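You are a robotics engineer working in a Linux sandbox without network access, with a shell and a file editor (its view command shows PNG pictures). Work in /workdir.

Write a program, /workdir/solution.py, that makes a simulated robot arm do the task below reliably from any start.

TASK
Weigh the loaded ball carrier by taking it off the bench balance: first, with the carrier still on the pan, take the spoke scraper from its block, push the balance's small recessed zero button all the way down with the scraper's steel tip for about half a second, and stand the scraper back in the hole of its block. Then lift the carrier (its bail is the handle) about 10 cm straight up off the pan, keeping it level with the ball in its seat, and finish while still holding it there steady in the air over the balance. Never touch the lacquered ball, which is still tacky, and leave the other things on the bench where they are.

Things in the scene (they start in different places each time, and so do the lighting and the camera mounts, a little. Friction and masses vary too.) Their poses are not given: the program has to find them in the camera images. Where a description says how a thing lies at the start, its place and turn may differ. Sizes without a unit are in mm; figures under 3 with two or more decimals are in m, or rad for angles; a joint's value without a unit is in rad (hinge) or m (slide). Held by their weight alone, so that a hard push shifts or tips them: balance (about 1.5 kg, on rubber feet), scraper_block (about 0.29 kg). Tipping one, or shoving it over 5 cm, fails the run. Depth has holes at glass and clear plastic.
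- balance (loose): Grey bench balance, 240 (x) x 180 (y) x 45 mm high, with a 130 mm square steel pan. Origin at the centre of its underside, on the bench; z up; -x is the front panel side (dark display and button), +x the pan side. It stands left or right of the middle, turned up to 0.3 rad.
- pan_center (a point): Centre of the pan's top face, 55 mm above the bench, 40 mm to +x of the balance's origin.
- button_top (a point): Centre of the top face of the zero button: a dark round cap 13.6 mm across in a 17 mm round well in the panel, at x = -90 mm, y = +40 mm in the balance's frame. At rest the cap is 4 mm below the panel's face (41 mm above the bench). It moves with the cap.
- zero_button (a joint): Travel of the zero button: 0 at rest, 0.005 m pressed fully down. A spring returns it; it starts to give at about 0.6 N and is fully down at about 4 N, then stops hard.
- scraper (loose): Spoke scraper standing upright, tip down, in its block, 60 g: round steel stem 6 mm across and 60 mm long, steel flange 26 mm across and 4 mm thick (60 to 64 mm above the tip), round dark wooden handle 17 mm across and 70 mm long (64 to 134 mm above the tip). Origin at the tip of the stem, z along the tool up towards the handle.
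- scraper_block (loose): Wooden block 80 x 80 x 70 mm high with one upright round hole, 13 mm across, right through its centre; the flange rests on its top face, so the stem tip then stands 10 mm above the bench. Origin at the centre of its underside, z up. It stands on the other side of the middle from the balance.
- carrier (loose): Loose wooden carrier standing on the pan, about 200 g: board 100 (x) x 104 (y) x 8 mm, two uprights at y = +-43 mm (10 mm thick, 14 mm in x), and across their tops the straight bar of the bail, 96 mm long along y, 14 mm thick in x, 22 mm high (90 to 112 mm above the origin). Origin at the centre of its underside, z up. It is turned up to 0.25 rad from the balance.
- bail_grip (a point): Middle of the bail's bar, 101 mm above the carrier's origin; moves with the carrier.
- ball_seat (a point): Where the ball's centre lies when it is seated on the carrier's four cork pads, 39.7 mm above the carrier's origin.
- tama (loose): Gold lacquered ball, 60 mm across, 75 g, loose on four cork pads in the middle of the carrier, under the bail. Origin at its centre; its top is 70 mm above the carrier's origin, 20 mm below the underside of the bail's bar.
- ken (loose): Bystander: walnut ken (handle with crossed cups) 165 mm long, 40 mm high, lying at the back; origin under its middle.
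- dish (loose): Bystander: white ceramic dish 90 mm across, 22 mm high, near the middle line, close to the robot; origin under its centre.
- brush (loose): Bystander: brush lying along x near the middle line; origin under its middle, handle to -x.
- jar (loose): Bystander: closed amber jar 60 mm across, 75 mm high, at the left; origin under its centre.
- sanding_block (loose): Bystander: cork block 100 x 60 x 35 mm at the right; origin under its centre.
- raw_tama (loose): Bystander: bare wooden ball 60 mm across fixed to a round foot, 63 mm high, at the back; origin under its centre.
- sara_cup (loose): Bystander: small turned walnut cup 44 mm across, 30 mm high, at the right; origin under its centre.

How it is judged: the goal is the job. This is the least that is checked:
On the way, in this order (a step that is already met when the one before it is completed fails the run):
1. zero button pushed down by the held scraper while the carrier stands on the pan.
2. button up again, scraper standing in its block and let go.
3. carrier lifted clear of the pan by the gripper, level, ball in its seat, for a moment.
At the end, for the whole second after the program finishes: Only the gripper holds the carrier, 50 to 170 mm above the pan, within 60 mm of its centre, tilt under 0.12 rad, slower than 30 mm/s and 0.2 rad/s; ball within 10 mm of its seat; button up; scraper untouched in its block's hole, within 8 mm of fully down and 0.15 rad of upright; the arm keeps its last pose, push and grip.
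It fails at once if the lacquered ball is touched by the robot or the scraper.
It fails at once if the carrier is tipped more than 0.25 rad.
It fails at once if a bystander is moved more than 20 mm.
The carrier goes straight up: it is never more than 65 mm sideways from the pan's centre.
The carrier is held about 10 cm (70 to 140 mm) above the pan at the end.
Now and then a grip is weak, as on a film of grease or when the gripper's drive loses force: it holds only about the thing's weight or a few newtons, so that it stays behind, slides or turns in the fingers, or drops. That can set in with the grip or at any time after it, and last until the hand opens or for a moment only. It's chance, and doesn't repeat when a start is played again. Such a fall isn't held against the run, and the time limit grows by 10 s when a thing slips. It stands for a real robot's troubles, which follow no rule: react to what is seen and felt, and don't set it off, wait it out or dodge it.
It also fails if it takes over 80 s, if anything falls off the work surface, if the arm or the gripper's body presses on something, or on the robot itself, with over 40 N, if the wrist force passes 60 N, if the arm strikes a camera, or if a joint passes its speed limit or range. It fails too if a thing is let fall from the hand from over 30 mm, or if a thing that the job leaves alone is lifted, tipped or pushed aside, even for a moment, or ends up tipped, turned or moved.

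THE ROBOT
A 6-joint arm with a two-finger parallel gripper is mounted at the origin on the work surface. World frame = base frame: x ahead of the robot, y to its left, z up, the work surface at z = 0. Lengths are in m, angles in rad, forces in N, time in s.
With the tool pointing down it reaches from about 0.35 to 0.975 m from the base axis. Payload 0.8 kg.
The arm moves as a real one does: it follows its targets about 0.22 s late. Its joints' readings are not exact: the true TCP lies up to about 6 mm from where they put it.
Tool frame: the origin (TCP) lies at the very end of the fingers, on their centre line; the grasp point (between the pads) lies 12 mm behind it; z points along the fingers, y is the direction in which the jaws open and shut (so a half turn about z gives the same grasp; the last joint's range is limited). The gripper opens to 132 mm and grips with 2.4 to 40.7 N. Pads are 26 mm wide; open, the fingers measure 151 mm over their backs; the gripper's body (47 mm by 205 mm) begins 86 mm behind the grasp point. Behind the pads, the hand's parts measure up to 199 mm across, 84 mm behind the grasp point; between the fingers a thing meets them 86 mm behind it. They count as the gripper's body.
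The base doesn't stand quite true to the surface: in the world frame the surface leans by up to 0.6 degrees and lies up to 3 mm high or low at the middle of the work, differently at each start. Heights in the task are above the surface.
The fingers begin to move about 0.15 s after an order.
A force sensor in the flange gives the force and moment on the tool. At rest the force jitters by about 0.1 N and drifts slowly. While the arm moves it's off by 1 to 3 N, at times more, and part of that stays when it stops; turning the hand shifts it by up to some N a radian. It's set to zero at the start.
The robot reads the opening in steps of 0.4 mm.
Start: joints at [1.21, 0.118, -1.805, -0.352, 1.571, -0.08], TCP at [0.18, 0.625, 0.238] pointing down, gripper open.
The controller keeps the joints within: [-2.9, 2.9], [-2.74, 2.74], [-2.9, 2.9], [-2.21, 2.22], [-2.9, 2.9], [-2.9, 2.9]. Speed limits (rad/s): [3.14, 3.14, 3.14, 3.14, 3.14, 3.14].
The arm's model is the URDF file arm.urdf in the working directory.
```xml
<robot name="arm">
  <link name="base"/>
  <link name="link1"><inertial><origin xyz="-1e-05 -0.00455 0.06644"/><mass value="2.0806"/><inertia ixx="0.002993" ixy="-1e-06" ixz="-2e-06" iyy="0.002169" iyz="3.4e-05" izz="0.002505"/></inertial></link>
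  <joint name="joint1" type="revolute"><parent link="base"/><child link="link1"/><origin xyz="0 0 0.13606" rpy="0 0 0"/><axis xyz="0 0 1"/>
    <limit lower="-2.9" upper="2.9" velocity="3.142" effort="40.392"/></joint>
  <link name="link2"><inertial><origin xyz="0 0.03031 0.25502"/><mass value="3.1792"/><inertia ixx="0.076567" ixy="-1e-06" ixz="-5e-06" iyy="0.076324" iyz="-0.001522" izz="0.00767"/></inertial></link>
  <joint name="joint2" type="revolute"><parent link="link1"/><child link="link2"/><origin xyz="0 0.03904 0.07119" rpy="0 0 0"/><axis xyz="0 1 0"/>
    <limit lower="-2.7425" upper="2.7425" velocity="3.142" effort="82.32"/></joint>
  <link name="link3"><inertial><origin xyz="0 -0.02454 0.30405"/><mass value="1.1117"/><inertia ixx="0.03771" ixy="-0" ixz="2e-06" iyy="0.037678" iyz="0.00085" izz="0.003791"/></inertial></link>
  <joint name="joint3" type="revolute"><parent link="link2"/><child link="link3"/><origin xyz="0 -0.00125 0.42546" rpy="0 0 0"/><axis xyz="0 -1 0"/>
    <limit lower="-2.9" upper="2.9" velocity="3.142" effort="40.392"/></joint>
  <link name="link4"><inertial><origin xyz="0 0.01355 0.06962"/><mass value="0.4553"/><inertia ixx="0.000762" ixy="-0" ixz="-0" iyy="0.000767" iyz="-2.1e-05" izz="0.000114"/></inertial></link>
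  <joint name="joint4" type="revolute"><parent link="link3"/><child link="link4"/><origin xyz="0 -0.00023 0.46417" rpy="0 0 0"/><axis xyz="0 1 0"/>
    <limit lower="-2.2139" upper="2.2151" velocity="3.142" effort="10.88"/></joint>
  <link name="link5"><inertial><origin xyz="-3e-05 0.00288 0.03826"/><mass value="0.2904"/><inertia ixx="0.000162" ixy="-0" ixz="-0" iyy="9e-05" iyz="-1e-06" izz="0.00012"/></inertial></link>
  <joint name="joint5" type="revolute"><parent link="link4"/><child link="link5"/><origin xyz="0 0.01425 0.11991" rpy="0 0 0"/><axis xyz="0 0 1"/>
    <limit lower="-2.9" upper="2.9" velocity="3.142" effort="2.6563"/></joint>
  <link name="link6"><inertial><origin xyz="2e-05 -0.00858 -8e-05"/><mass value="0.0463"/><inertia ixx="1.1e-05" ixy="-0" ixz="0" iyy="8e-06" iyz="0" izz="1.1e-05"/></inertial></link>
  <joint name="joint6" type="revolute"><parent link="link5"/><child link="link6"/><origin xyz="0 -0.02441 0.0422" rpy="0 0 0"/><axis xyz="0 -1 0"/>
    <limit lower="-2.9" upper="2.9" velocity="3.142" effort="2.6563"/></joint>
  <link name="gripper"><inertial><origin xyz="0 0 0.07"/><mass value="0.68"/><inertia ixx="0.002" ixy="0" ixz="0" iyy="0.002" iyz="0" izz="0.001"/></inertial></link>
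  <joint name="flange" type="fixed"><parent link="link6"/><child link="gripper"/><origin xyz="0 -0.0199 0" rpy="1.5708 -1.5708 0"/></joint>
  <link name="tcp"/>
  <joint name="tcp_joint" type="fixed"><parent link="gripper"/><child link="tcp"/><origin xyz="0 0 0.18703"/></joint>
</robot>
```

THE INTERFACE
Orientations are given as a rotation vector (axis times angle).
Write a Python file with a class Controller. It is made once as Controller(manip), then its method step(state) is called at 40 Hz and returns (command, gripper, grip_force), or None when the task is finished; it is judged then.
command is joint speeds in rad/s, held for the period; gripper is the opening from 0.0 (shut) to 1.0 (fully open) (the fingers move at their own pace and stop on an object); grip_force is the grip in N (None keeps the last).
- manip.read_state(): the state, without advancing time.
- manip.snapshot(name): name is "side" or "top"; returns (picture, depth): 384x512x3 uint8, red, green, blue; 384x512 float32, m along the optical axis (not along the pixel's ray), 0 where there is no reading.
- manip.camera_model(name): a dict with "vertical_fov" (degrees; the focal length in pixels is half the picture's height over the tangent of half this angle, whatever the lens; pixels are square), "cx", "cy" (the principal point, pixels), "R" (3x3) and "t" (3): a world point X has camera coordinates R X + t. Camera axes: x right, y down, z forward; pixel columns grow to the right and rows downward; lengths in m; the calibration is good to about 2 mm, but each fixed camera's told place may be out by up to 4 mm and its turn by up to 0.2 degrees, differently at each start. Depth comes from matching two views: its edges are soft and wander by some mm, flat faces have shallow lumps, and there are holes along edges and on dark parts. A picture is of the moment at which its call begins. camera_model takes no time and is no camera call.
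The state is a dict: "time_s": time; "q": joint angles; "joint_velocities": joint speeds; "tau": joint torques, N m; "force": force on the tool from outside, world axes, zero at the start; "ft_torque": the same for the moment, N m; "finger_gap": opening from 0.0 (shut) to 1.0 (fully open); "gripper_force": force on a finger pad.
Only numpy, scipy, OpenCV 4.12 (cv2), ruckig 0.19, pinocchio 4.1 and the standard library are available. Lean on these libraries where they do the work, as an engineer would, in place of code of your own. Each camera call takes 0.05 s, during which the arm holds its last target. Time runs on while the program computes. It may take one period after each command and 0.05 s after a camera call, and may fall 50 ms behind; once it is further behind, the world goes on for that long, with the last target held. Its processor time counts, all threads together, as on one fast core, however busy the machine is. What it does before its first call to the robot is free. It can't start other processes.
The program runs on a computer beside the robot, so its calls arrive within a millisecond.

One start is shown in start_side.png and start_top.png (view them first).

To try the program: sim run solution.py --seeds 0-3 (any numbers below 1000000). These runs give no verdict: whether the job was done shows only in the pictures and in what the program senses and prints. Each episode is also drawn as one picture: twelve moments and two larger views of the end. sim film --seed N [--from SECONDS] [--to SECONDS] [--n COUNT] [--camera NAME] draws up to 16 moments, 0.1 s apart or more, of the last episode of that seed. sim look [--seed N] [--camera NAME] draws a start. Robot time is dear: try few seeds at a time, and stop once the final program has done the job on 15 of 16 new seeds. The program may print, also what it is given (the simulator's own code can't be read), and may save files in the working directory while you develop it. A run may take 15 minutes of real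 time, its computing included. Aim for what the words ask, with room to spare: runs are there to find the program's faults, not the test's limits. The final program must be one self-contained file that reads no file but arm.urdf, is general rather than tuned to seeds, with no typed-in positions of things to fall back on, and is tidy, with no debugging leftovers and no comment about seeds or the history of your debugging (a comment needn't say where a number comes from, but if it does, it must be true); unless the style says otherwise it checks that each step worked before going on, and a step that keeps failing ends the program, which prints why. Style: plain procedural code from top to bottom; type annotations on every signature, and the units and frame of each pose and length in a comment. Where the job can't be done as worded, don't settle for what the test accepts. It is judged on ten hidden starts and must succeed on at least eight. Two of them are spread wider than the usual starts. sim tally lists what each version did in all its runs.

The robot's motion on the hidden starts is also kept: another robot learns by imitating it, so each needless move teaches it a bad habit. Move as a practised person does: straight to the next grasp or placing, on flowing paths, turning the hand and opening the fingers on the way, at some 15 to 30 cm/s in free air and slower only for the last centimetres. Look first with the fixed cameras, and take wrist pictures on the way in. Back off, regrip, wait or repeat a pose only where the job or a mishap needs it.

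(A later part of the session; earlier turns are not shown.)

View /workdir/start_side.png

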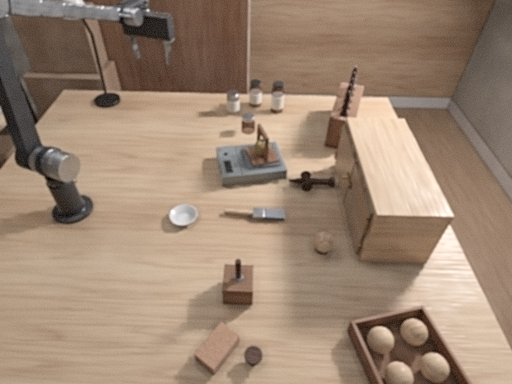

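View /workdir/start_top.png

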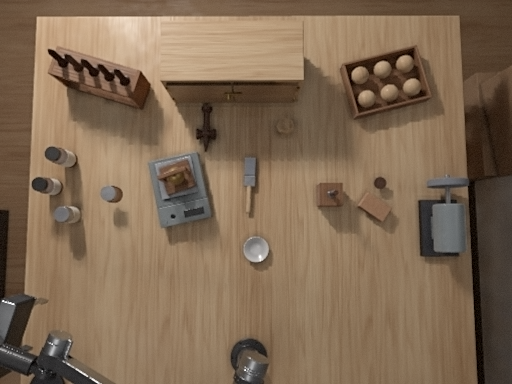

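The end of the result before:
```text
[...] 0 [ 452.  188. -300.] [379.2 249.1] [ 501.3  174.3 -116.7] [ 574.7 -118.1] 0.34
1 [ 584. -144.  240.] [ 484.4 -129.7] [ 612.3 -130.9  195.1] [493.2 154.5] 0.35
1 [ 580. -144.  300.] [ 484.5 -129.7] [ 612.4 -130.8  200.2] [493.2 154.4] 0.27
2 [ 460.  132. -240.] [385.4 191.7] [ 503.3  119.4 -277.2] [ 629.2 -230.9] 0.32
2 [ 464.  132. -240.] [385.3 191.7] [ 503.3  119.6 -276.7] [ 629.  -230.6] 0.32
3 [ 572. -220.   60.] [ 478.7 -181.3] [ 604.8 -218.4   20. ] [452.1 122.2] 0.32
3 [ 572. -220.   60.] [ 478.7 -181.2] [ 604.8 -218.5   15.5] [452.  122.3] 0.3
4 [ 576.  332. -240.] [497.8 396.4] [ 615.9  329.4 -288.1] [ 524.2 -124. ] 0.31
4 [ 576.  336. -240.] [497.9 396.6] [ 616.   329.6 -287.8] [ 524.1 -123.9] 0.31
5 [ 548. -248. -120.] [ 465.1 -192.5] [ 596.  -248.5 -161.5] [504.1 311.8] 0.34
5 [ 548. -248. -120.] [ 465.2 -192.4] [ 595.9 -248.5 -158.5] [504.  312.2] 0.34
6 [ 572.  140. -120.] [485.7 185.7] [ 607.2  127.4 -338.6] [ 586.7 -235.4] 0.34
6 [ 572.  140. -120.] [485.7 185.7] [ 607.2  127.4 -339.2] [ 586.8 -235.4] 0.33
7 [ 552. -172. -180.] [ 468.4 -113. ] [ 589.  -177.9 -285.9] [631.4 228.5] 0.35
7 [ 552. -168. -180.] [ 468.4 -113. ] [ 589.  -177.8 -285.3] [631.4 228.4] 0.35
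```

```bash
cd /workdir; cat solution.py devtail.py > dev.py; sim run dev.py --seeds 0-3
```

```text
seed 0: ran (22.42 s, 0.15 s of it while the program computed)
  peaks (forces smoothed over 0.04 s; joint_speed as a share of its limit): {'wrist_N': 13.2, 'joint_speed': 0.24}
  printed:
      0.0 find_spot ('top', 'button', array([-2.6, -3.8])) (15 ms)
      0.0 find_spot ('side', 'button', array([-6.7,  8. ])) (11 ms)
      0.0 find_standing_scraper [1.4 0. ] (11 ms)
      0.0 survey ('bal', array([ 456.,  188., -300.]), 'car', array([ 501.4,  174.4, -109.3]), 'hole', array([ 574.7, -118. ])) (352 ms)
      4.5 locate_hand [ 8.1  1.5 -3.8] (39 ms)
      6.7 measure_hold (array([ 0.7, -0.3]), array([-0.2, -0.5, 72.5])) (32 ms)
      9.0 find_spot ('top', "block's hole", array([-5.9,  4.7])) (19 ms)
      9.0 locate_hand [ 3.6  5.4 -1.9] (20 ms)
      9.0 measure_hold (array([-1.4,  5.7]), array([ 4.6, -0.5, 72.5])) (31 ms)
     11.4 measure_hold (array([0. , 1.4]), array([ 4.6, -1.8, 78.1])) (15 ms)
     11.4 tip_height 31.2 (0 ms)
     14.2 locate_hand [ 7.9  2.2 -3. ] (15 ms)
     14.2 measure_hold (array([1.6, 7.3]), array([ 4.6, -1.8, 78.1])) (12 ms)
     14.2 find_spot ('side', "block's hole", array([-4.6, -5.2])) (12 ms)
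     16.4 find_standing_scraper [0.4 0. ] (11 ms)
    data/r_17076570721.pkl
seed 1: ran (22.41 s, 0.13 s of it while the program computed)
  peaks (forces smoothed over 0.04 s; joint_speed as a share of its limit): {'wrist_N': 12.16, 'joint_speed': 0.24}
  printed:
      0.0 find_spot ('top', 'button', array([2.3, 2.8])) (14 ms)
      0.0 find_spot ('side', 'button', array([ 4.4, -6.5])) (11 ms)
      0.0 find_standing_scraper [0.1 0. ] (7 ms)
      0.0 survey ('bal', array([ 580., -144.,  300.]), 'car', array([ 612.4, -130.8,  200.4]), 'hole', array([493.2, 154.3])) (352 ms)
      3.6 locate_hand [-2.6 10.3 -0.4] (38 ms)
      5.8 measure_hold (array([0.5, 4.6]), array([ 1.6, -0.8, 72.5])) (19 ms)
      7.5 find_spot ('top', "block's hole", array([-1. ,  0.8])) (17 ms)
      7.5 locate_hand [-1.1  8.4 -0. ] (20 ms)
      7.5 measure_hold (array([ 1.3, -0.9]), array([ 2.3, -0.8, 72.5])) (26 ms)
      9.4 measure_hold (array([-1.3,  4.9]), array([ 2.3,  0.5, 72.5])) (15 ms)
      9.4 tip_height 34.2 (0 ms)
     11.6 locate_hand [-2.4  9.9 -0.4] (12 ms)
     11.6 measure_hold (array([ 0.4, -1.1]), array([ 2.3, -0.9, 77.3])) (11 ms)
     11.6 find_spot ('side', "block's hole", array([ 0.4, -3.6])) (11 ms)
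     12.7 tip_height 66.4 (0 ms)
    the stem missed the hole: aiming again
     13.6 locate_hand [-2.5 10.1 -0.8] (15 ms)
     13.6 measure_hold (array([ 0.3, -0.5]), array([ 2.3, -0.4, 77.3])) (16 ms)
     13.6 find_spot ('side', "block's hole", array([-1.6, -2.8])) (11 ms)
     14.6 tip_height 66.5 (0 ms)
    the stem missed the hole: aiming again
     15.5 locate_hand [-2.5  9.9 -0.8] (19 ms)
     15.5 measure_hold (array([-0.4, -0.4]), array([ 2.3, -0.1, 77.3])) (11 ms)
     15.5 find_spot ('side', "block's hole", array([-0.1, -2.8])) (12 ms)
     16.6 tip_height 66.5 (0 ms)
    the stem missed the hole: aiming again
     17.5 locate_hand [-2.7  9.8 -0.1] (15 ms)
     17.5 measure_hold (array([-0. , -0.8]), array([ 2.3, -0.5, 77.3])) (12 ms)
     17.5 find_spot ('side', "block's hole", array([-2.1, -3.9])) (15 ms)
     18.5 tip_height 67.2 (0 ms)
    the stem missed the hole: aiming again
     19.5 locate_hand [-2.5  9.9 -0.4] (16 ms)
     19.5 measure_hold (array([0.5, 0.4]), array([ 2.3, -0.5, 77.3])) (12 ms)
     19.5 find_spot ('side', "block's hole", array([ 0.1, -4.3])) (11 ms)
     20.5 tip_height 67.0 (0 ms)
    the stem missed the hole: aiming again
    giving up: Failure("the scraper's stem does not go into the hole")
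    data/r_17083595760.pkl
seed 2: ran (23.98 s, 0.16 s of it while the program computed)
  peaks (forces smoothed over 0.04 s; joint_speed as a share of its limit): {'wrist_N': 11.07, 'joint_speed': 0.24}
  printed:
      0.0 find_spot ('top', 'button', array([-0.8,  3.5])) (16 ms)
      0.0 find_spot ('side', 'button', array([-1.8,  0.2])) (11 ms)
      0.0 find_standing_scraper [0.3 0. ] (11 ms)
      0.0 survey ('bal', array([ 464.,  128., -240.]), 'car', array([ 503.3,  119.4, -278. ]), 'hole', array([ 629.1, -231.2])) (360 ms)
      5.0 locate_hand [6.6 3.2 5. ] (44 ms)
      7.3 measure_hold (array([ 0.9, -2.7]), array([ 0.5, -0.2, 72.5])) (19 ms)
      9.9 find_spot ('top', "block's hole", array([-2.4,  7.5])) (12 ms)
      9.9 locate_hand [4.2 2.6 3.9] (16 ms)
      9.9 measure_hold (array([-0.5,  7.4]), array([ 8. , -0.2, 72.5])) (15 ms)
     12.4 measure_hold (array([-0.3,  1.5]), array([ 8. , -0.7, 79.9])) (19 ms)
     12.4 tip_height 28.6 (0 ms)
     15.4 locate_hand [5.4 2.  5.9] (19 ms)
     15.4 measure_hold (array([2.1, 1. ]), array([ 8. , -1. , 79.9])) (23 ms)
     15.4 find_spot ('side', "block's hole", array([-2.1, -0.8])) (15 ms)
     17.7 find_standing_scraper [2.3 0. ] (18 ms)
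    data/r_17080807945.pkl
seed 3: ran (20.72 s, 0.12 s of it while the program computed)
  peaks (forces smoothed over 0.04 s; joint_speed as a share of its limit): {'wrist_N': 10.28, 'joint_speed': 0.26}
  printed:
      0.0 find_spot ('top', 'button', array([-1. ,  4.2])) (16 ms)
      0.0 find_spot ('side', 'button', array([1. , 0.2])) (12 ms)
      0.0 find_standing_scraper [-0.9  0. ] (12 ms)
      0.0 survey ('bal', array([ 572., -220.,   60.]), 'car', array([ 604.8, -218.5,   14.9]), 'hole', array([452. , 122.3])) (345 ms)
      3.5 locate_hand [2.2 0.7 1.1] (35 ms)
      5.8 measure_hold (array([0.3, 6.3]), array([-0.2, -0.4, 72.5])) (23 ms)
      7.5 find_spot ('top', "block's hole", array([-4.6, -0.2])) (11 ms)
      7.5 locate_hand [ 3.4 -0.8  3.6] (19 ms)
      7.5 measure_hold (array([0.7, 5.5]), array([-0.4, -0.4, 72.5])) (23 ms)
      9.9 measure_hold (array([-0. , -1.7]), array([-0.4,  0.3, 77.9])) (12 ms)
      9.9 tip_height 32.0 (0 ms)
     12.2 locate_hand [1.2 0.4 0.8] (23 ms)
     12.2 measure_hold (array([0.3, 0. ]), array([-0.4,  0.3, 77.9])) (17 ms)
     12.2 find_spot ('side', "block's hole", array([-3.8, -3.1])) (15 ms)
     14.4 find_standing_scraper [1. 0.] (11 ms)
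    data/r_17076492293.pkl
seed 0 drawn, picture: /workdir/pics/film_14_0.png
seed 1 drawn, picture: /workdir/pics/film_14_1.png
seed 2 drawn, picture: /workdir/pics/film_14_2.png
seed 3 drawn, picture: /workdir/pics/film_14_3.png
4 run
```

```bash
cd /workdir; cat > rv.py <<'E'
import pickle,sys,time,glob,cv2,numpy as np, solution as S
np.set_printoptions(suppress=True, precision=1, linewidth=200)
class M:
    def __init__(s,R): s.R=R;s.i=0
    def camera_model(s,n): return s.R[n]
    def snapshot(s,n): s.i+=1; return s.R['shots'][s.i-1][2:]
def load(f):
    R=pickle.load(open(f,'rb')); return R,S.survey(M(R))
def ov(cam,img,solids,centre,n=25,k=6,m=None,gain=1):
    m=m or n; u,v=S.project(cam,centre).round().astype(int)
    img=np.pad(np.clip(img*float(gain),0,255).astype(np.uint8),((80,80),(80,80),(0,0)))
    t=cv2.resize(img[v-n+80:v+n+80,u-m+80:u+m+80,::-1],None,fx=k,fy=k,interpolation=cv2.INTER_CUBIC)
    for s in solids:
        h=cv2.convexHull((((S.project(cam,s)-(u-m,v-n)+.5)*k-.5)*16).astype(np.int32))
        cv2.polylines(t,[h],True,(0,255,0),1,cv2.LINE_AA,4)
    return t
E
cat > t7.py <<'E'
from rv import *
rows=[];rows2=[]
for f in sys.argv[1:]:
    R,sc=load(f); row=[]
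    for i,shift,tip,axis in R['calls'][:4]:
        n,st,img,_=R['shots'][i]; P,Q=S.tool_pose(st['q']); t0=R['calls'][0][2].copy(); t0[0]=tip[0]
        T=P+shift+Q@t0
        row+=[ov(sc.side,img,s,T+.06*S.UP,n=30,m=14,k=8) for s in([],S.scraper_solids(T,Q@axis))]
    rows.append(np.hstack(row))
    c=S.on_bench(sc.bench,sc.hole,.07); sh=R['shots']; mk=[S.rod(c,.013)]
    tops=[s for s in sh if s[0]=='top']
    rows2.append(np.hstack([ov(sc.top,s[2],mk,c,n=18,k=9,gain=1.4) for s in (tops[0],tops[2],tops[-1])]+[ov(sc.side,s[2],mk,c,n=18,k=9) for s in (sh[1],sh[R['calls'][0][0]],sh[R['calls'][3][0]])]))
cv2.imwrite('pics/t.png',np.vstack(rows));cv2.imwrite('pics/u.png',np.vstack(rows2))
E
python3 t7.py data/r_17076570721.pkl data/r_17083595760.pkl data/r_17080807945.pkl data/r_17076492293.pkl
```

View /workdir/pics/t.png

View /workdir/pics/u.png

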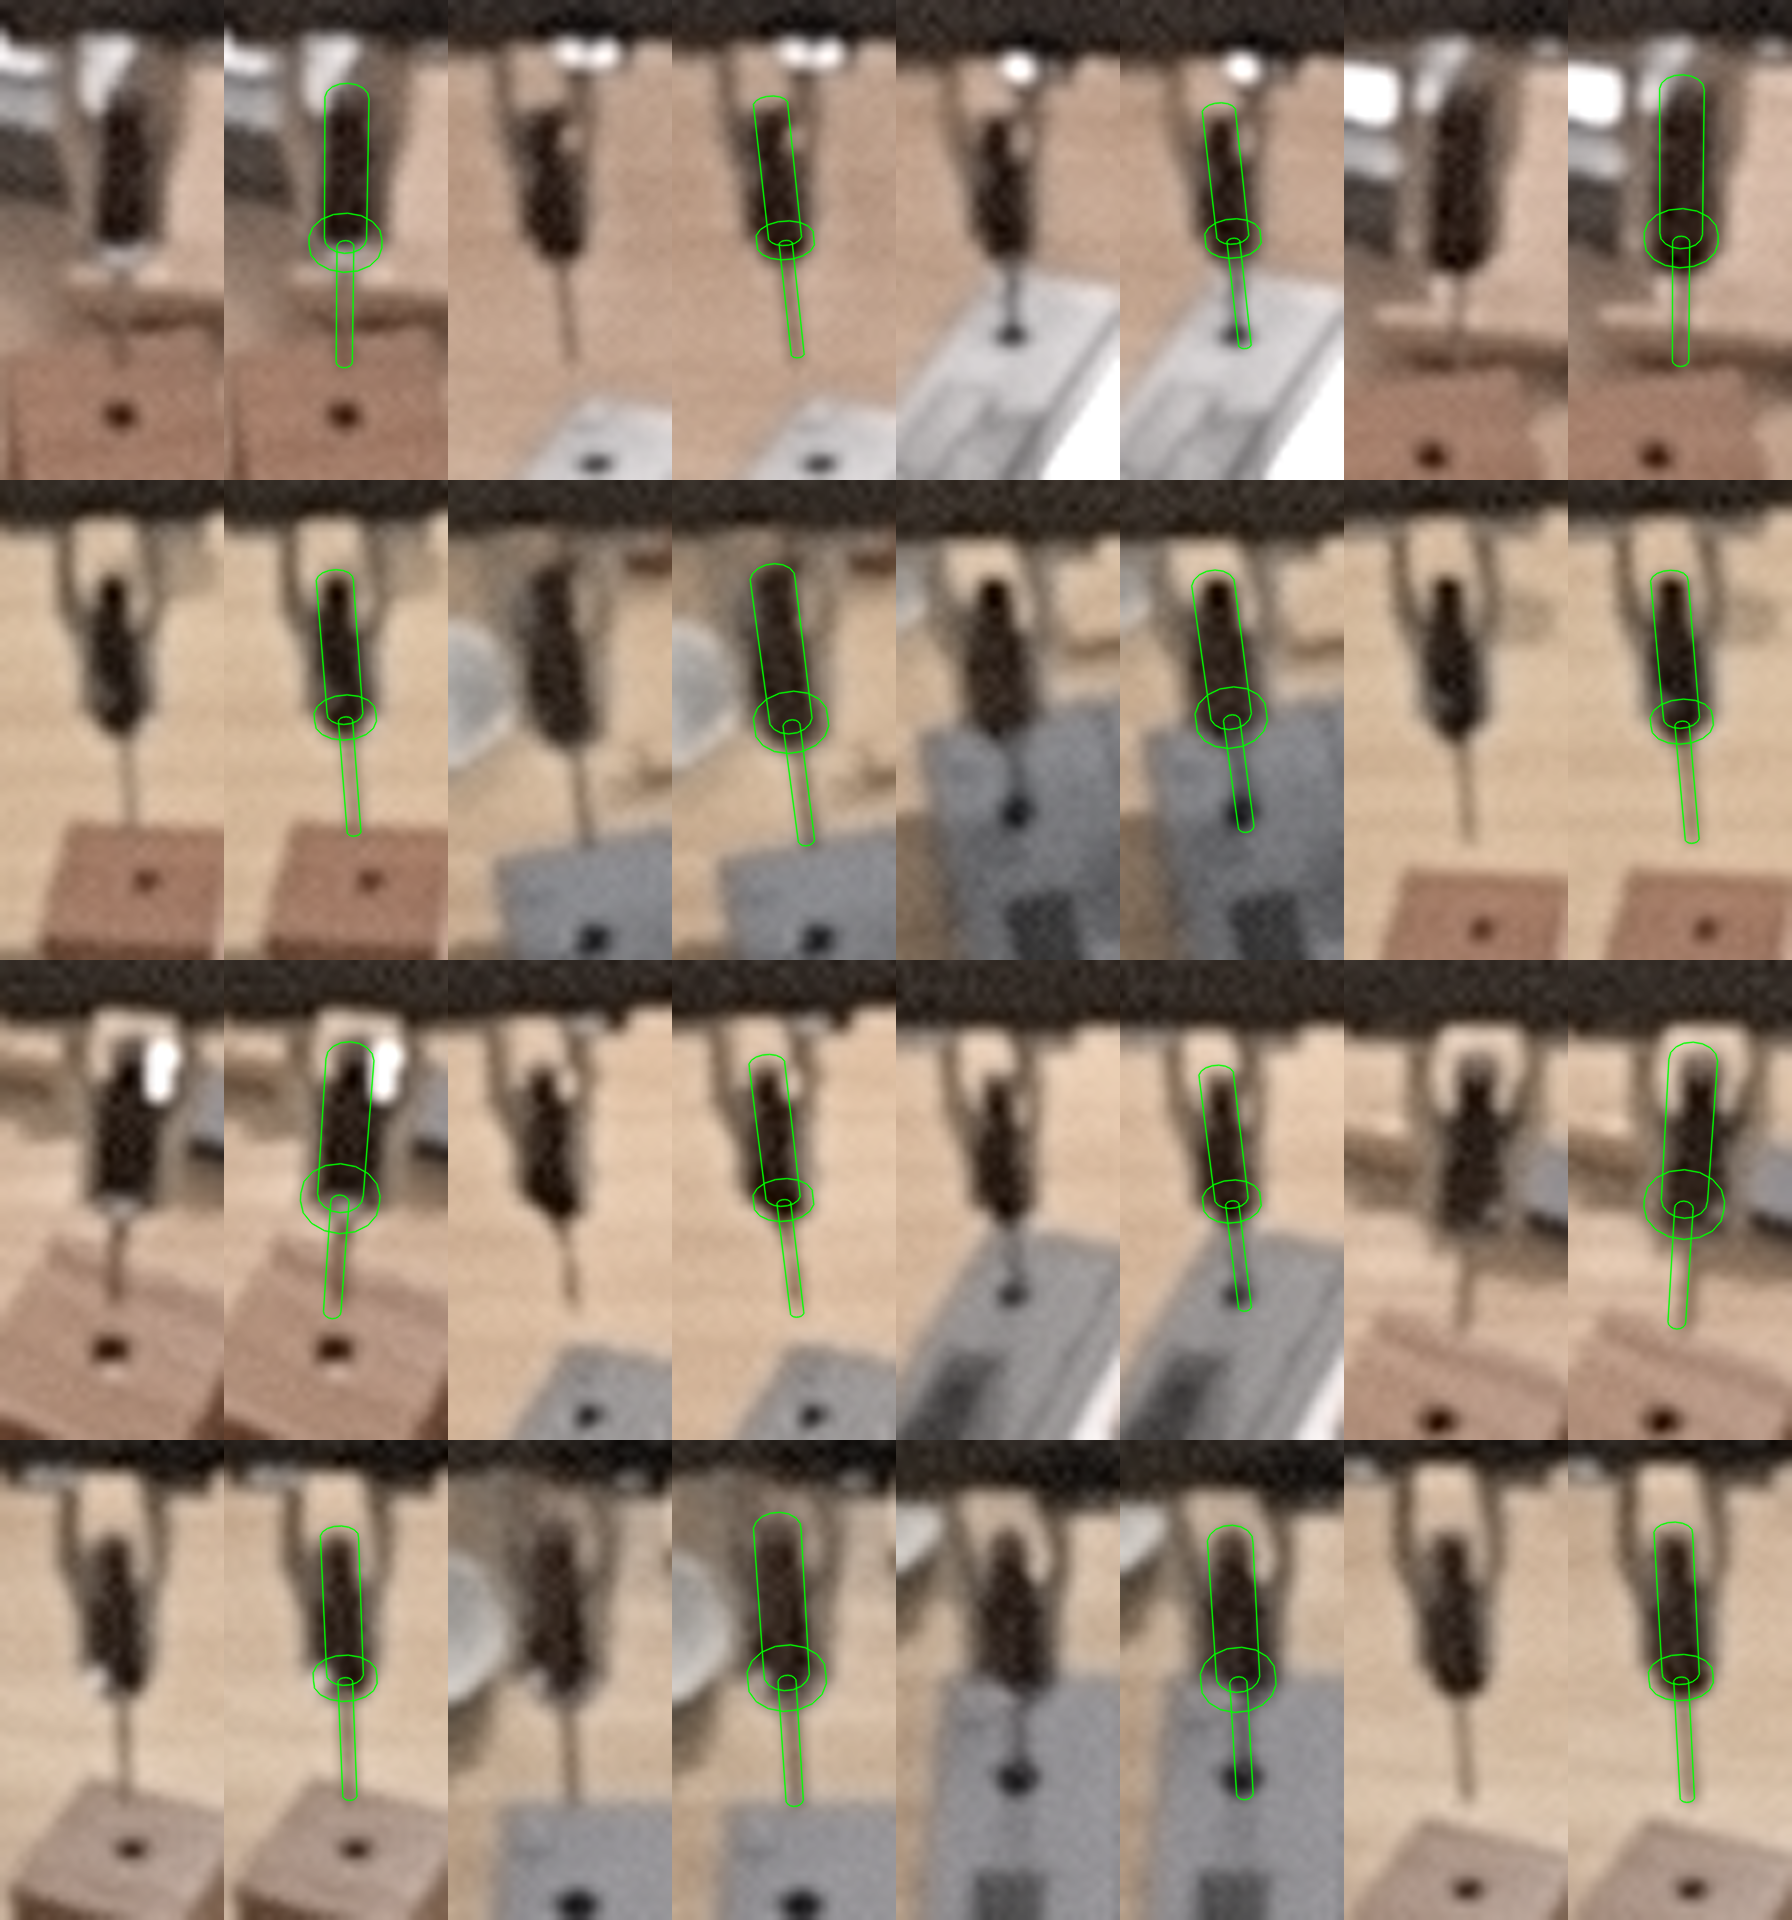

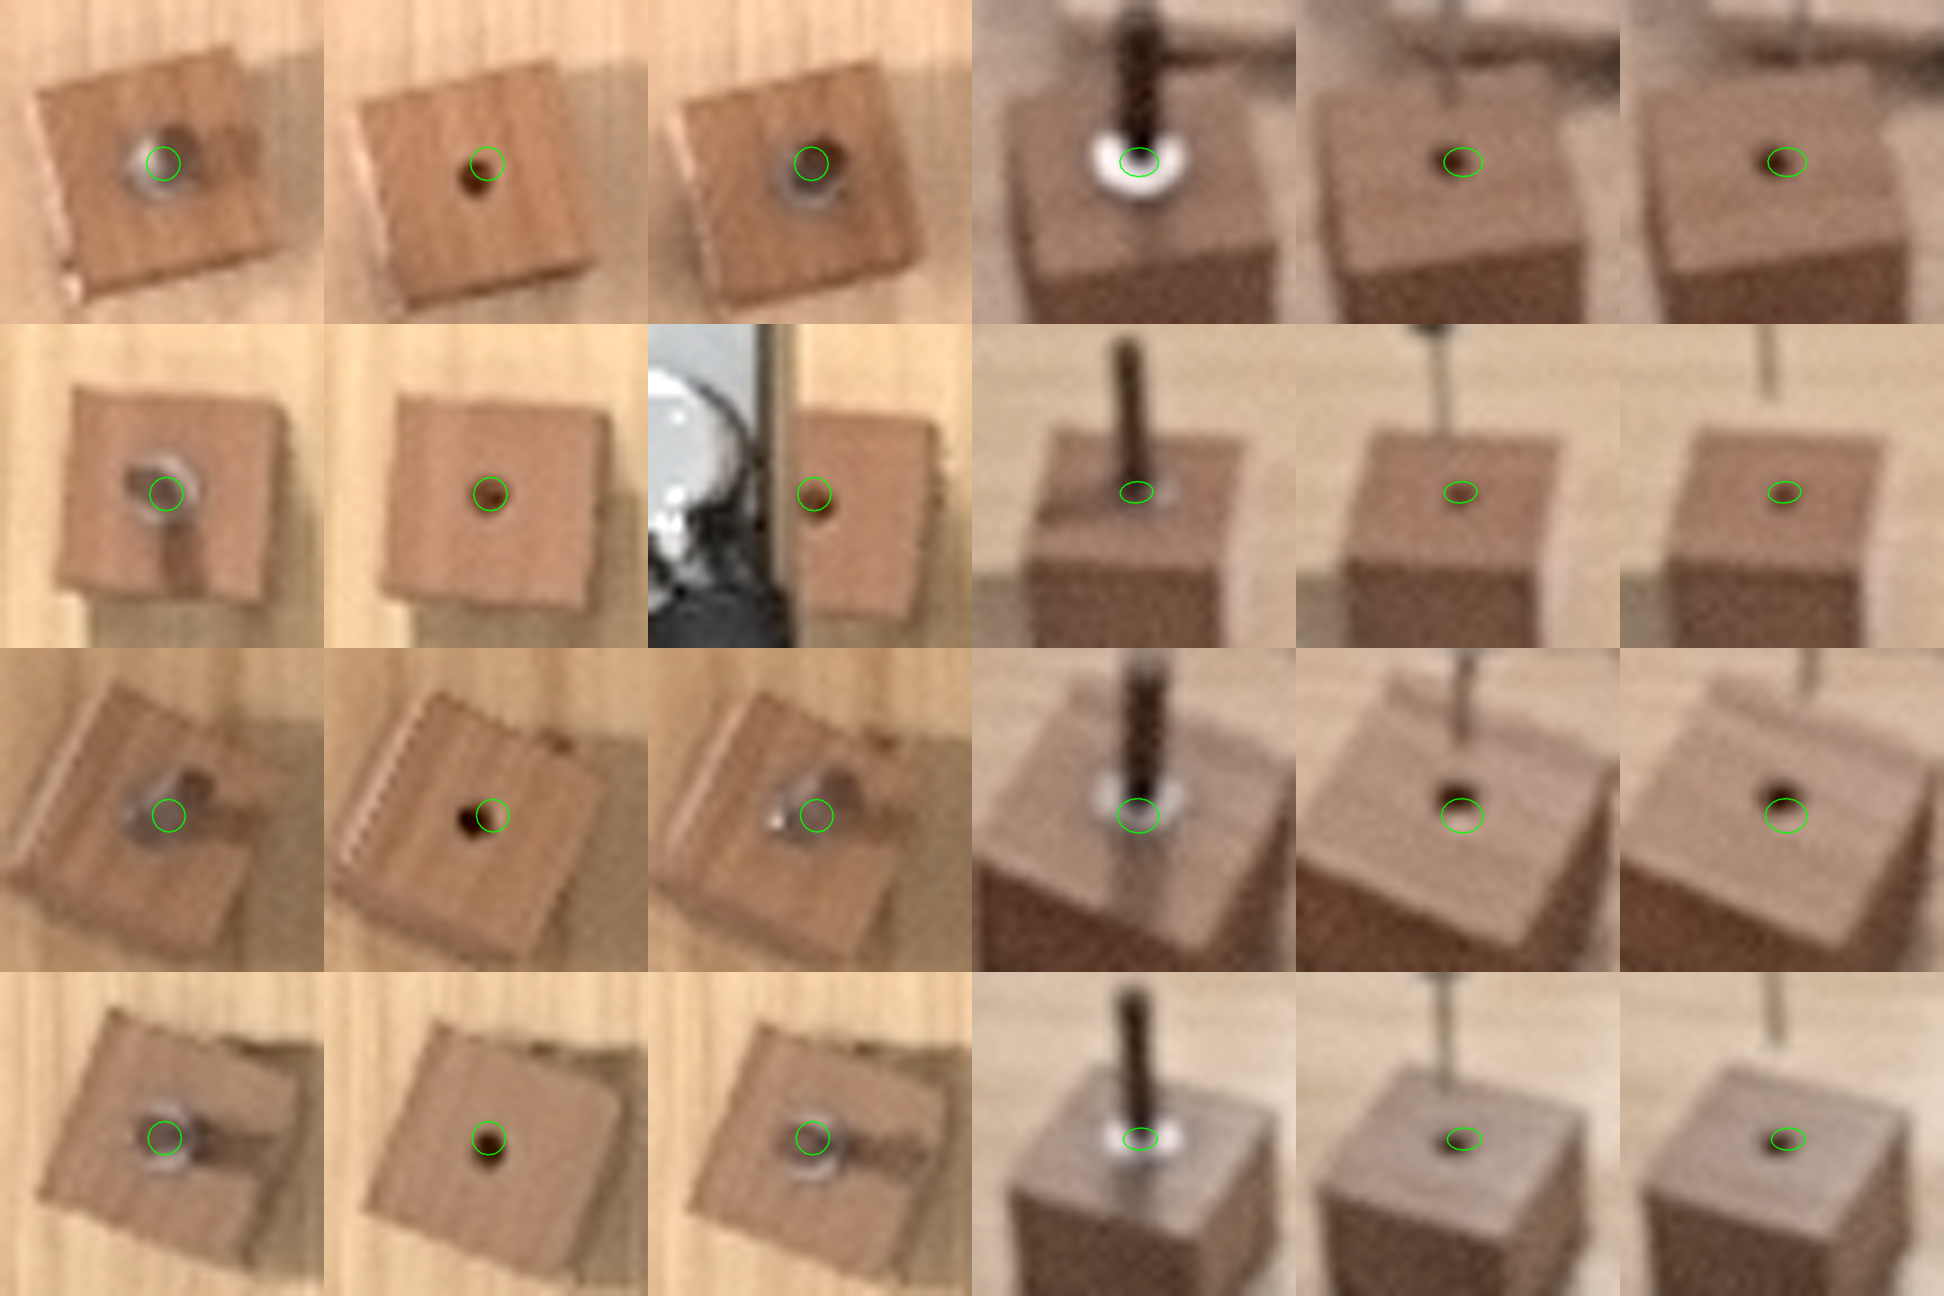

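```bash
cd /workdir; cat > lg.py <<'E'
from rv import *
R=pickle.load(open(sys.argv[1],'rb')); a,b,k=map(float,sys.argv[2:5])
for l in [l for l in R['log'] if a<=l['time_s']<=b][::int(k)]:
    P,Q=S.tool_pose(l['q']); print('%.2f'%l['time_s'],l['pos']*1000,P*1000,'tipdev',(P+Q[:,2]*.072-l['pos'])[:2]*1000,l['force'],'%.1f %.1f'%(l['finger_gap']*132,l['gripper_force']))
E
python3 lg.py data/r_17083595760.pkl 3.6 6.2 3; echo; python3 lg.py data/r_17083595760.pkl 7.5 10 3;echo;  python3 lg.py data/r_17083595760.pkl 11.5 13.2 2;  python3 lg.py data/r_17083595760.pkl 13.6 14.9 2
```

```text
3.61 [493.2 154.3 109.8] [494.4 152.3 111.2] tipdev [ 1.3 -2.2] [ 1.4  1.1 -1.6] 53.9 0.0
3.78 [493.3 154.1 109. ] [493.7 153.7 110.4] tipdev [ 0.5 -0.4] [ 1.1  1.3 -1.6] 53.9 0.0
3.86 [493.6 152.9 105.7] [493.6 154.1 110.2] tipdev [0.1 1.2] [ 0.9  1.2 -1.6] 53.9 0.0
3.93 [494.1 150.7  99.3] [493.7 154.3 109.8] tipdev [-0.3  3.6] [ 0.6  1.1 -1.3] 53.9 0.0
4.01 [494.8 148.1  91.8] [494.  154.3 108.2] tipdev [-0.6  6.2] [ 0.3  1.3 -1.3] 53.9 0.0
4.08 [495.3 145.8  85.2] [493.9 154.4 104.4] tipdev [-1.3  8.6] [ 1.   1.1 -1. ] 53.9 0.0
4.16 [495.7 144.4  81.3] [493.4 154.2  98.6] tipdev [-2.2  9.7] [ 1.3  1.  -0.2] 53.9 0.0
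4.23 [495.8 144.1  80.2] [493.  153.7  92.2] tipdev [-2.9  9.6] [ 1.4  0.3 -1.5] 53.9 0.0
4.31 [495.8 144.   80.2] [492.7 153.3  86.9] tipdev [-3.3  9.6] [ 2.   0.8 -1.6] 53.9 0.0
4.38 [495.8 144.   80.2] [493.7 150.   83.6] tipdev [-2.2  6.2] [ 0.7  1.7 -0.6] 53.9 0.0
4.46 [495.8 144.   80.2] [495.1 146.4  82.1] tipdev [-0.7  2.1] [ 0.8  0.5 -0.8] 53.9 0.0
4.53 [495.8 144.   80.2] [495.8 145.2  81.4] tipdev [-0.   1.2] [ 1.1  1.  -1.2] 53.9 0.0
4.61 [495.8 144.   80.2] [496.4 142.8  81. ] tipdev [ 0.7 -1.6] [ 1.1  0.6 -0.3] 49.5 0.0
4.68 [495.8 144.   80.2] [496.5 142.7  80.8] tipdev [ 0.8 -1.5] [ 0.7  1.  -1. ] 36.4 0.0
4.76 [495.8 144.   80.2] [496.5 142.4  80.7] tipdev [ 0.8 -1.8] [ 0.9  0.8 -0.8] 21.8 0.0
4.83 [495.8 144.   80.2] [496.5 142.6  80.7] tipdev [ 0.8 -1.6] [0.7 1.2 0.1] 16.2 32.0
4.91 [495.8 144.   80.3] [496.5 142.6  80.7] tipdev [ 0.8 -1.6] [ 0.9  1.  -0.5] 16.2 32.0
4.98 [495.8 144.   81.8] [496.5 142.6  80.7] tipdev [ 0.8 -1.5] [-0.  0.  1.] 16.2 32.0
5.06 [495.8 144.   86.7] [496.5 142.8  80.7] tipdev [ 0.8 -1.3] [ 0.9  0.9 -0.2] 16.6 5.7
5.13 [495.8 144.   95.5] [496.5 142.8  80.7] tipdev [ 0.8 -1.3] [ 1.5  1.  -0. ] 16.6 5.1
5.21 [495.8 144.  108.2] [494.8 142.7  80.6] tipdev [-1.3 -1.3] [ 2.1  1.4 -1. ] 16.6 5.0
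5.28 [495.8 144.  124. ] [491.4 141.4  82.2] tipdev [-5.4 -3. ] [ 1.6  0.2 -3.4] 16.6 5.0
5.36 [495.8 144.  140.9] [490.  141.   89.5] tipdev [-7.  -3.3] [ 1.4 -0.6 -3.1] 16.2 32.0
5.43 [495.8 144.  156.8] [490.2 140.9 101. ] tipdev [-6.8 -3.4] [ 1.2  0.1 -3.8] 16.2 32.0
5.51 [495.8 144.  169.6] [490.5 141.1 115. ] tipdev [-6.5 -3.1] [ 1.1  0.8 -2. ] 16.2 32.0
5.58 [495.8 144.  178.5] [491.2 141.1 130. ] tipdev [-5.7 -3.2] [ 1.5  0.9 -2.6] 16.2 32.0
5.66 [495.8 144.  183.5] [492.  141.3 144.6] tipdev [-4.8 -2.9] [ 1.7  0.8 -2. ] 16.2 32.0
5.73 [495.8 144.  185.1] [492.3 141.4 156.7] tipdev [-4.3 -2.8] [ 0.5  2.2 -1.4] 16.2 32.0
5.81 [495.8 144.  185.2] [492.3 141.4 165.6] tipdev [-4.3 -2.8] [ 0.4  0.2 -2.4] 16.2 32.0
5.93 [495.8 143.7 185.2] [493.  142.3 175.3] tipdev [-3.5 -1.5] [ 0.8  1.  -2.1] 16.2 32.0
6.01 [495.7 141.2 185.1] [493.9 142.9 179.1] tipdev [-2.3  1.5] [ 0.5  0.6 -1.8] 16.2 32.0
6.08 [495.5 135.1 184.7] [494.3 143.2 181.3] tipdev [-1.6  8. ] [ 1.8  0.5 -1.5] 16.2 32.0
6.16 [495.3 125.  184.2] [494.3 143.  182.5] tipdev [-1.2 18. ] [ 1.1  1.  -2.6] 16.2 32.0

7.51 [ 487.9 -141.4  169.2] [ 486.2 -139.9  171.3] tipdev [-1.8  1. ] [ 0.7 -0.  -1. ] 16.2 32.0
7.68 [ 487.4 -141.2  165.3] [ 487.4 -140.7  170.1] tipdev [0.1 0.5] [ 1.2  0.1 -1.3] 16.2 32.0
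7.76 [ 486.5 -140.9  157.4] [ 487.5 -141.9  169.8] tipdev [ 0.9 -1.3] [ 1.2  0.1 -0.6] 16.2 32.0
7.83 [ 485.7 -140.6  146.4] [ 488.7 -141.8  169.1] tipdev [ 3.2 -1.5] [ 0.1  1.3 -1. ] 16.2 32.0
7.91 [ 485.2 -140.4  136.7] [ 491.5 -142.8  168.2] tipdev [ 7.  -2.8] [ 0.5  0.5 -0.6] 16.2 32.0
7.98 [ 485.2 -140.3  129. ] [ 492.6 -143.2  162.9] tipdev [ 8.4 -3.4] [1.2 0.5 1.2] 16.2 32.0
8.06 [ 485.2 -140.3  123.4] [ 489.2 -141.6  150.8] tipdev [ 4.4 -1.5] [-0.4  3.4 -1.8] 16.2 32.0
8.13 [ 485.2 -140.3  119.9] [ 487.4 -141.   140.6] tipdev [ 2.2 -0.8] [ 1.4  1.2 -1.9] 16.2 32.0
8.21 [ 485.2 -140.3  118.5] [ 487.8 -141.   134.1] tipdev [ 2.9 -0.8] [ 1.1  1.9 -2.4] 16.2 32.0
8.28 [ 485.2 -140.3  117.3] [ 486.8 -140.7  127.8] tipdev [ 1.8 -0.4] [ 0.1  0.9 -0.8] 16.2 32.0
8.36 [ 485.2 -140.3  116.1] [ 485.9 -140.2  123.2] tipdev [0.7 0.1] [ 0.3  0.3 -1.9] 16.2 32.0
8.43 [ 485.2 -140.3  114.9] [ 486.  -140.6  120.9] tipdev [ 0.9 -0.4] [ 1.   1.1 -1.9] 16.2 32.0
8.51 [ 485.2 -140.3  113.7] [ 486.1 -140.7  119.1] tipdev [ 1.  -0.4] [ 1.   0.7 -1.2] 16.2 32.0
8.58 [ 485.2 -140.3  112.5] [ 485.7 -140.6  117.3] tipdev [ 0.6 -0.4] [ 0.8  1.  -1.7] 16.2 32.0
8.66 [ 485.2 -140.3  111.3] [ 485.6 -140.6  115.8] tipdev [ 0.5 -0.3] [ 0.5  0.9 -1.6] 16.2 32.0
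8.73 [ 485.2 -140.3  110.1] [ 485.6 -140.6  114.5] tipdev [ 0.5 -0.3] [ 1.3  0.7 -1.7] 16.2 32.0
8.81 [ 485.2 -140.3  108.9] [ 485.7 -140.7  113.5] tipdev [ 0.6 -0.5] [ 0.6  1.2 -0.1] 16.2 32.0
8.88 [ 485.2 -140.3  107.7] [ 485.8 -140.8  112.4] tipdev [ 0.7 -0.5] [-0.2  0.8  0.6] 16.2 32.0
8.96 [ 485.2 -140.3  106.5] [ 485.9 -140.9  111.4] tipdev [ 0.8 -0.6] [-0.9  1.3  0.8] 16.2 32.0
9.03 [ 485.2 -140.3  105.3] [ 486.  -140.9  110.3] tipdev [ 0.9 -0.7] [-0.4  0.8  1.3] 16.2 32.0
9.11 [ 485.2 -140.3  104.1] [ 486.  -141.   109.3] tipdev [ 1.  -0.8] [-0.9  0.5  2.5] 16.2 32.0
9.18 [ 485.2 -140.3  103.8] [ 486.5 -141.3  108.9] tipdev [ 1.6 -1.3] [-2.1  1.7  6.1] 16.2 32.1
9.26 [ 485.2 -140.3  104.1] [ 486.9 -141.7  108.6] tipdev [ 2.1 -1.7] [-4.1  2.8  9.1] 16.2 32.2
9.33 [ 485.2 -140.3  104.6] [ 487.2 -141.9  108.4] tipdev [ 2.4 -1.9] [-5.2  3.2 10.5] 16.2 32.3
9.41 [ 485.2 -140.3  105.3] [ 487.2 -142.   108.4] tipdev [ 2.5 -2. ] [-5.6  3.4 10.7] 16.2 32.3
9.53 [ 485.2 -140.3  105.6] [ 487.2 -142.   108.4] tipdev [ 2.5 -2. ] [-5.6  3.  10.5] 16.2 32.3
9.61 [ 485.2 -140.3  108.1] [ 487.2 -142.   108.3] tipdev [ 2.5 -2. ] [-5.5  3.2 10.7] 16.2 32.3
9.68 [ 485.2 -140.3  114.3] [ 487.3 -142.   108.4] tipdev [ 2.5 -2. ] [-5.4  3.1 10.6] 16.2 32.3
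9.76 [ 485.2 -140.3  124.4] [ 487.  -141.8  108.4] tipdev [ 2.2 -1.8] [-4.   2.3  9.7] 16.2 32.2
9.83 [ 485.2 -140.3  137.8] [ 485.7 -140.7  109. ] tipdev [ 0.6 -0.4] [1.2 0.2 2.6] 16.2 32.0
9.91 [ 485.2 -140.3  152.7] [ 483.4 -139.5  112.1] tipdev [-2.1  1. ] [ 2.   0.  -0.5] 16.2 32.0
9.98 [ 485.2 -140.   166.8] [ 479.6 -138.1  116.8] tipdev [-6.8  2.4] [ 2.6  0.8 -4. ] 16.2 32.0

11.51 [495.2 144.3 190.2] [490.4 143.5 187.9] tipdev [-5.4  0.3] [ 1.5  1.2 -2.8] 16.2 32.0
11.56 [495.2 144.3 190.2] [491.7 143.8 188.7] tipdev [-3.8  0.1] [ 0.5  0.8 -1.8] 16.2 32.0
11.61 [495.2 144.3 189.8] [493.  143.2 189.2] tipdev [-2.4 -1. ] [ 0.3  0.7 -2.2] 16.2 32.0
11.76 [495.3 144.2 187.6] [494.3 143.9 189.7] tipdev [-1.2 -0.3] [ 1.2  0.7 -2.2] 16.2 32.0
11.81 [495.6 143.9 183.6] [494.5 144.5 189.9] tipdev [-1.1  0.7] [ 0.4  0.5 -2.2] 16.2 32.0
11.86 [495.8 143.6 178. ] [494.9 144.6 189.9] tipdev [-0.9  1.1] [ 0.4  0.1 -1.4] 16.2 32.0
11.91 [496.1 143.3 171.1] [495.6 144.7 189.4] tipdev [-0.4  1.5] [ 0.6  0.6 -1.4] 16.2 32.0
11.96 [496.3 143.1 165. ] [496.8 144.7 188.6] tipdev [0.7 1.8] [ 1.1  0.2 -1. ] 16.2 32.0
12.01 [496.4 142.9 159.8] [498.9 145.1 187.6] tipdev [3.  2.4] [ 1.8 -0.6 -1.7] 16.2 32.0
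12.06 [496.4 142.9 155.5] [501.1 145.5 185.8] tipdev [5.6 2.9] [ 1.4  0.9 -0.2] 16.2 32.0
12.11 [496.4 142.9 152.2] [501.3 145.5 180.9] tipdev [5.8 2.9] [ 1.7  1.2 -2. ] 16.2 32.0
12.16 [496.4 142.9 149.8] [499.6 145.2 173.6] tipdev [3.7 2.4] [ 1.7  1.2 -2.4] 16.2 32.0
12.21 [496.4 142.9 148.2] [497.8 144.8 166.5] tipdev [1.5 2. ] [ 1.2  1.1 -0.8] 16.2 32.0
12.26 [496.4 142.9 146.7] [497.1 144.7 161.3] tipdev [0.7 1.9] [ 0.8  1.5 -1.8] 16.2 32.0
12.31 [496.4 142.9 145.2] [497.3 144.5 157.7] tipdev [1.  1.7] [ 1.5  0.7 -1.5] 16.2 32.0
12.36 [496.4 142.9 143.7] [497.5 144.2 154.9] tipdev [1.2 1.3] [ 1.2  0.5 -1.6] 16.2 32.0
12.41 [496.4 142.9 142.2] [497.3 143.8 152.2] tipdev [1.  0.9] [ 0.7  0.5 -0.5] 16.2 32.0
12.46 [496.4 142.9 140.7] [497.1 143.6 149.8] tipdev [0.7 0.6] [ 0.8  1.1 -0.7] 16.2 32.0
12.51 [496.4 142.9 139.2] [497.  143.4 147.7] tipdev [0.6 0.5] [0.5 1.2 0.1] 16.2 32.0
12.56 [496.4 142.9 137.7] [497.  143.3 146. ] tipdev [0.6 0.4] [ 1.4  0.7 -0.8] 16.2 32.0
12.61 [496.4 142.9 136.2] [497.  143.2 144.3] tipdev [0.7 0.2] [ 0.9  1.3 -0.9] 16.2 32.0
12.66 [496.4 142.9 134.7] [497.  143.1 142.7] tipdev [0.6 0.1] [ 0.6  1.  -0.5] 16.2 32.0
12.71 [496.4 142.9 133.2] [497.5 143.2 142. ] tipdev [1.2 0.4] [-1.3  0.1  2.8] 16.2 32.0
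12.76 [496.4 142.9 133.3] [498.4 143.5 141.7] tipdev [2.4 0.7] [-2.4  0.3  4.8] 16.2 32.0
12.81 [496.4 142.9 134.1] [499.4 143.7 141.4] tipdev [3.6 0.9] [-2.2  0.4  5.3] 16.2 32.1
12.86 [496.4 142.9 136. ] [498.5 143.3 138.6] tipdev [2.5 0.5] [ 1.9  1.2 -0.9] 16.2 32.0
12.91 [496.4 142.9 139.7] [495.  142.4 133.8] tipdev [-1.8 -0.5] [ 1.9  0.4 -2.2] 16.2 32.0
12.96 [496.4 142.9 144.7] [493.7 141.7 131.8] tipdev [-3.3 -1.5] [ 0.9  1.  -2.3] 16.2 32.0
13.01 [496.4 142.9 150.5] [495.2 141.7 133.3] tipdev [-1.5 -1.6] [ 0.7 -0.7 -0.5] 16.2 32.0
13.06 [496.4 142.9 156.5] [496.4 141.9 134.9] tipdev [-0.1 -1.3] [ 2.   1.4 -0.6] 16.2 32.0
13.11 [496.4 142.9 161.9] [493.  141.2 133.7] tipdev [-4.2 -2.1] [ 1.1  1.8 -1.6] 16.2 32.0
13.16 [496.4 142.9 166.3] [490.4 140.8 134.2] tipdev [-7.4 -2.5] [-0.2  0.8 -3. ] 16.2 32.0
13.68 [496.3 143.1 169.2] [496.2 142.4 169.4] tipdev [-0.2 -0.8] [ 1.4  0.7 -2.4] 16.2 32.0
13.73 [496.1 143.6 166.2] [496.2 142.4 169.7] tipdev [ 0.1 -1.2] [ 1.   1.1 -2.3] 16.2 32.0
13.78 [495.7 144.4 161.4] [496.3 142.5 169.9] tipdev [ 0.6 -1.9] [ 1.2  1.  -2.5] 16.2 32.0
13.83 [495.3 145.2 156.9] [496.3 142.4 169.8] tipdev [ 0.9 -2.8] [ 1.5  0.8 -2.8] 16.2 32.0
13.88 [495.  145.9 153.3] [496.6 142.5 169.8] tipdev [ 1.7 -3.4] [ 1.1  0.5 -2.7] 16.2 32.0
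13.93 [494.7 146.4 150.7] [498.6 142.8 170.6] tipdev [ 4.4 -3.6] [ 0.4  0.9 -2.1] 16.2 32.0
13.98 [494.6 146.6 149. ] [501.1 143.6 171. ] tipdev [ 7.5 -2.9] [ 1.1  1.  -0.3] 16.2 32.0
14.03 [494.6 146.6 147.5] [501.7 144.5 168.9] tipdev [ 8.3 -2. ] [ 1.2  0.4 -0.6] 16.2 32.0
14.08 [494.6 146.6 146. ] [499.9 145.  163.9] tipdev [ 6.2 -1.5] [ 2.3  0.5 -0.9] 16.2 32.0
14.13 [494.6 146.6 144.5] [497.7 145.3 158.5] tipdev [ 3.5 -1.3] [ 1.1  0.6 -2. ] 16.2 32.0
14.18 [494.6 146.6 143. ] [496.7 145.6 154.7] tipdev [ 2.3 -1. ] [ 2.7  0.2 -1. ] 16.2 32.0
14.23 [494.6 146.6 141.5] [496.6 145.9 152.5] tipdev [ 2.3 -0.7] [ 0.9  0.7 -0.5] 16.2 32.0
14.28 [494.6 146.6 140. ] [496.7 146.2 150.5] tipdev [ 2.4 -0.3] [ 0.2  0.7 -1. ] 16.2 32.0
14.33 [494.6 146.6 138.5] [496.2 146.4 148.2] tipdev [ 1.8 -0.2] [ 0.6  0.3 -0.8] 16.2 32.0
14.38 [494.6 146.6 137. ] [495.6 146.5 145.8] tipdev [ 1.1 -0.2] [ 0.4  0.5 -1.2] 16.2 32.0
14.43 [494.6 146.6 135.5] [495.3 146.5 143.7] tipdev [ 0.7 -0.1] [ 0.8  1.2 -2.2] 16.2 32.0
14.48 [494.6 146.6 134. ] [495.6 146.7 142.5] tipdev [1.2 0.1] [-0.6  1.   0.1] 16.2 32.0
14.53 [494.6 146.6 132.3] [497.  147.1 142.5] tipdev [2.8 0.5] [-0.2  1.   2.4] 16.2 32.0
14.58 [494.6 146.6 131.2] [498.  147.3 142.4] tipdev [4.1 0.8] [-0.9  1.   4.5] 16.2 32.0
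14.63 [494.6 146.6 131.6] [499.1 147.7 142.4] tipdev [5.5 1.2] [-1.   0.6  6.8] 16.2 32.0
14.68 [494.6 146.6 132.8] [500.2 148.  142.3] tipdev [6.8 1.6] [-1.5  0.2  8.8] 16.2 32.0
14.73 [494.6 146.6 135.6] [501.  148.2 142.3] tipdev [7.8 1.8] [-2.   0.  10.1] 16.2 32.1
14.78 [494.6 146.6 140.1] [501.4 148.4 142.2] tipdev [8.3 2. ] [-1.9 -0.3 10.1] 16.2 32.1
14.83 [494.6 146.6 145.7] [501.4 148.4 142.2] tipdev [8.3 2. ] [-1.8 -0.   9.8] 16.2 32.0
14.88 [494.6 146.6 151.9] [501.4 148.4 142.2] tipdev [8.2 2. ] [-1.1  0.2  9.9] 16.2 32.0
```

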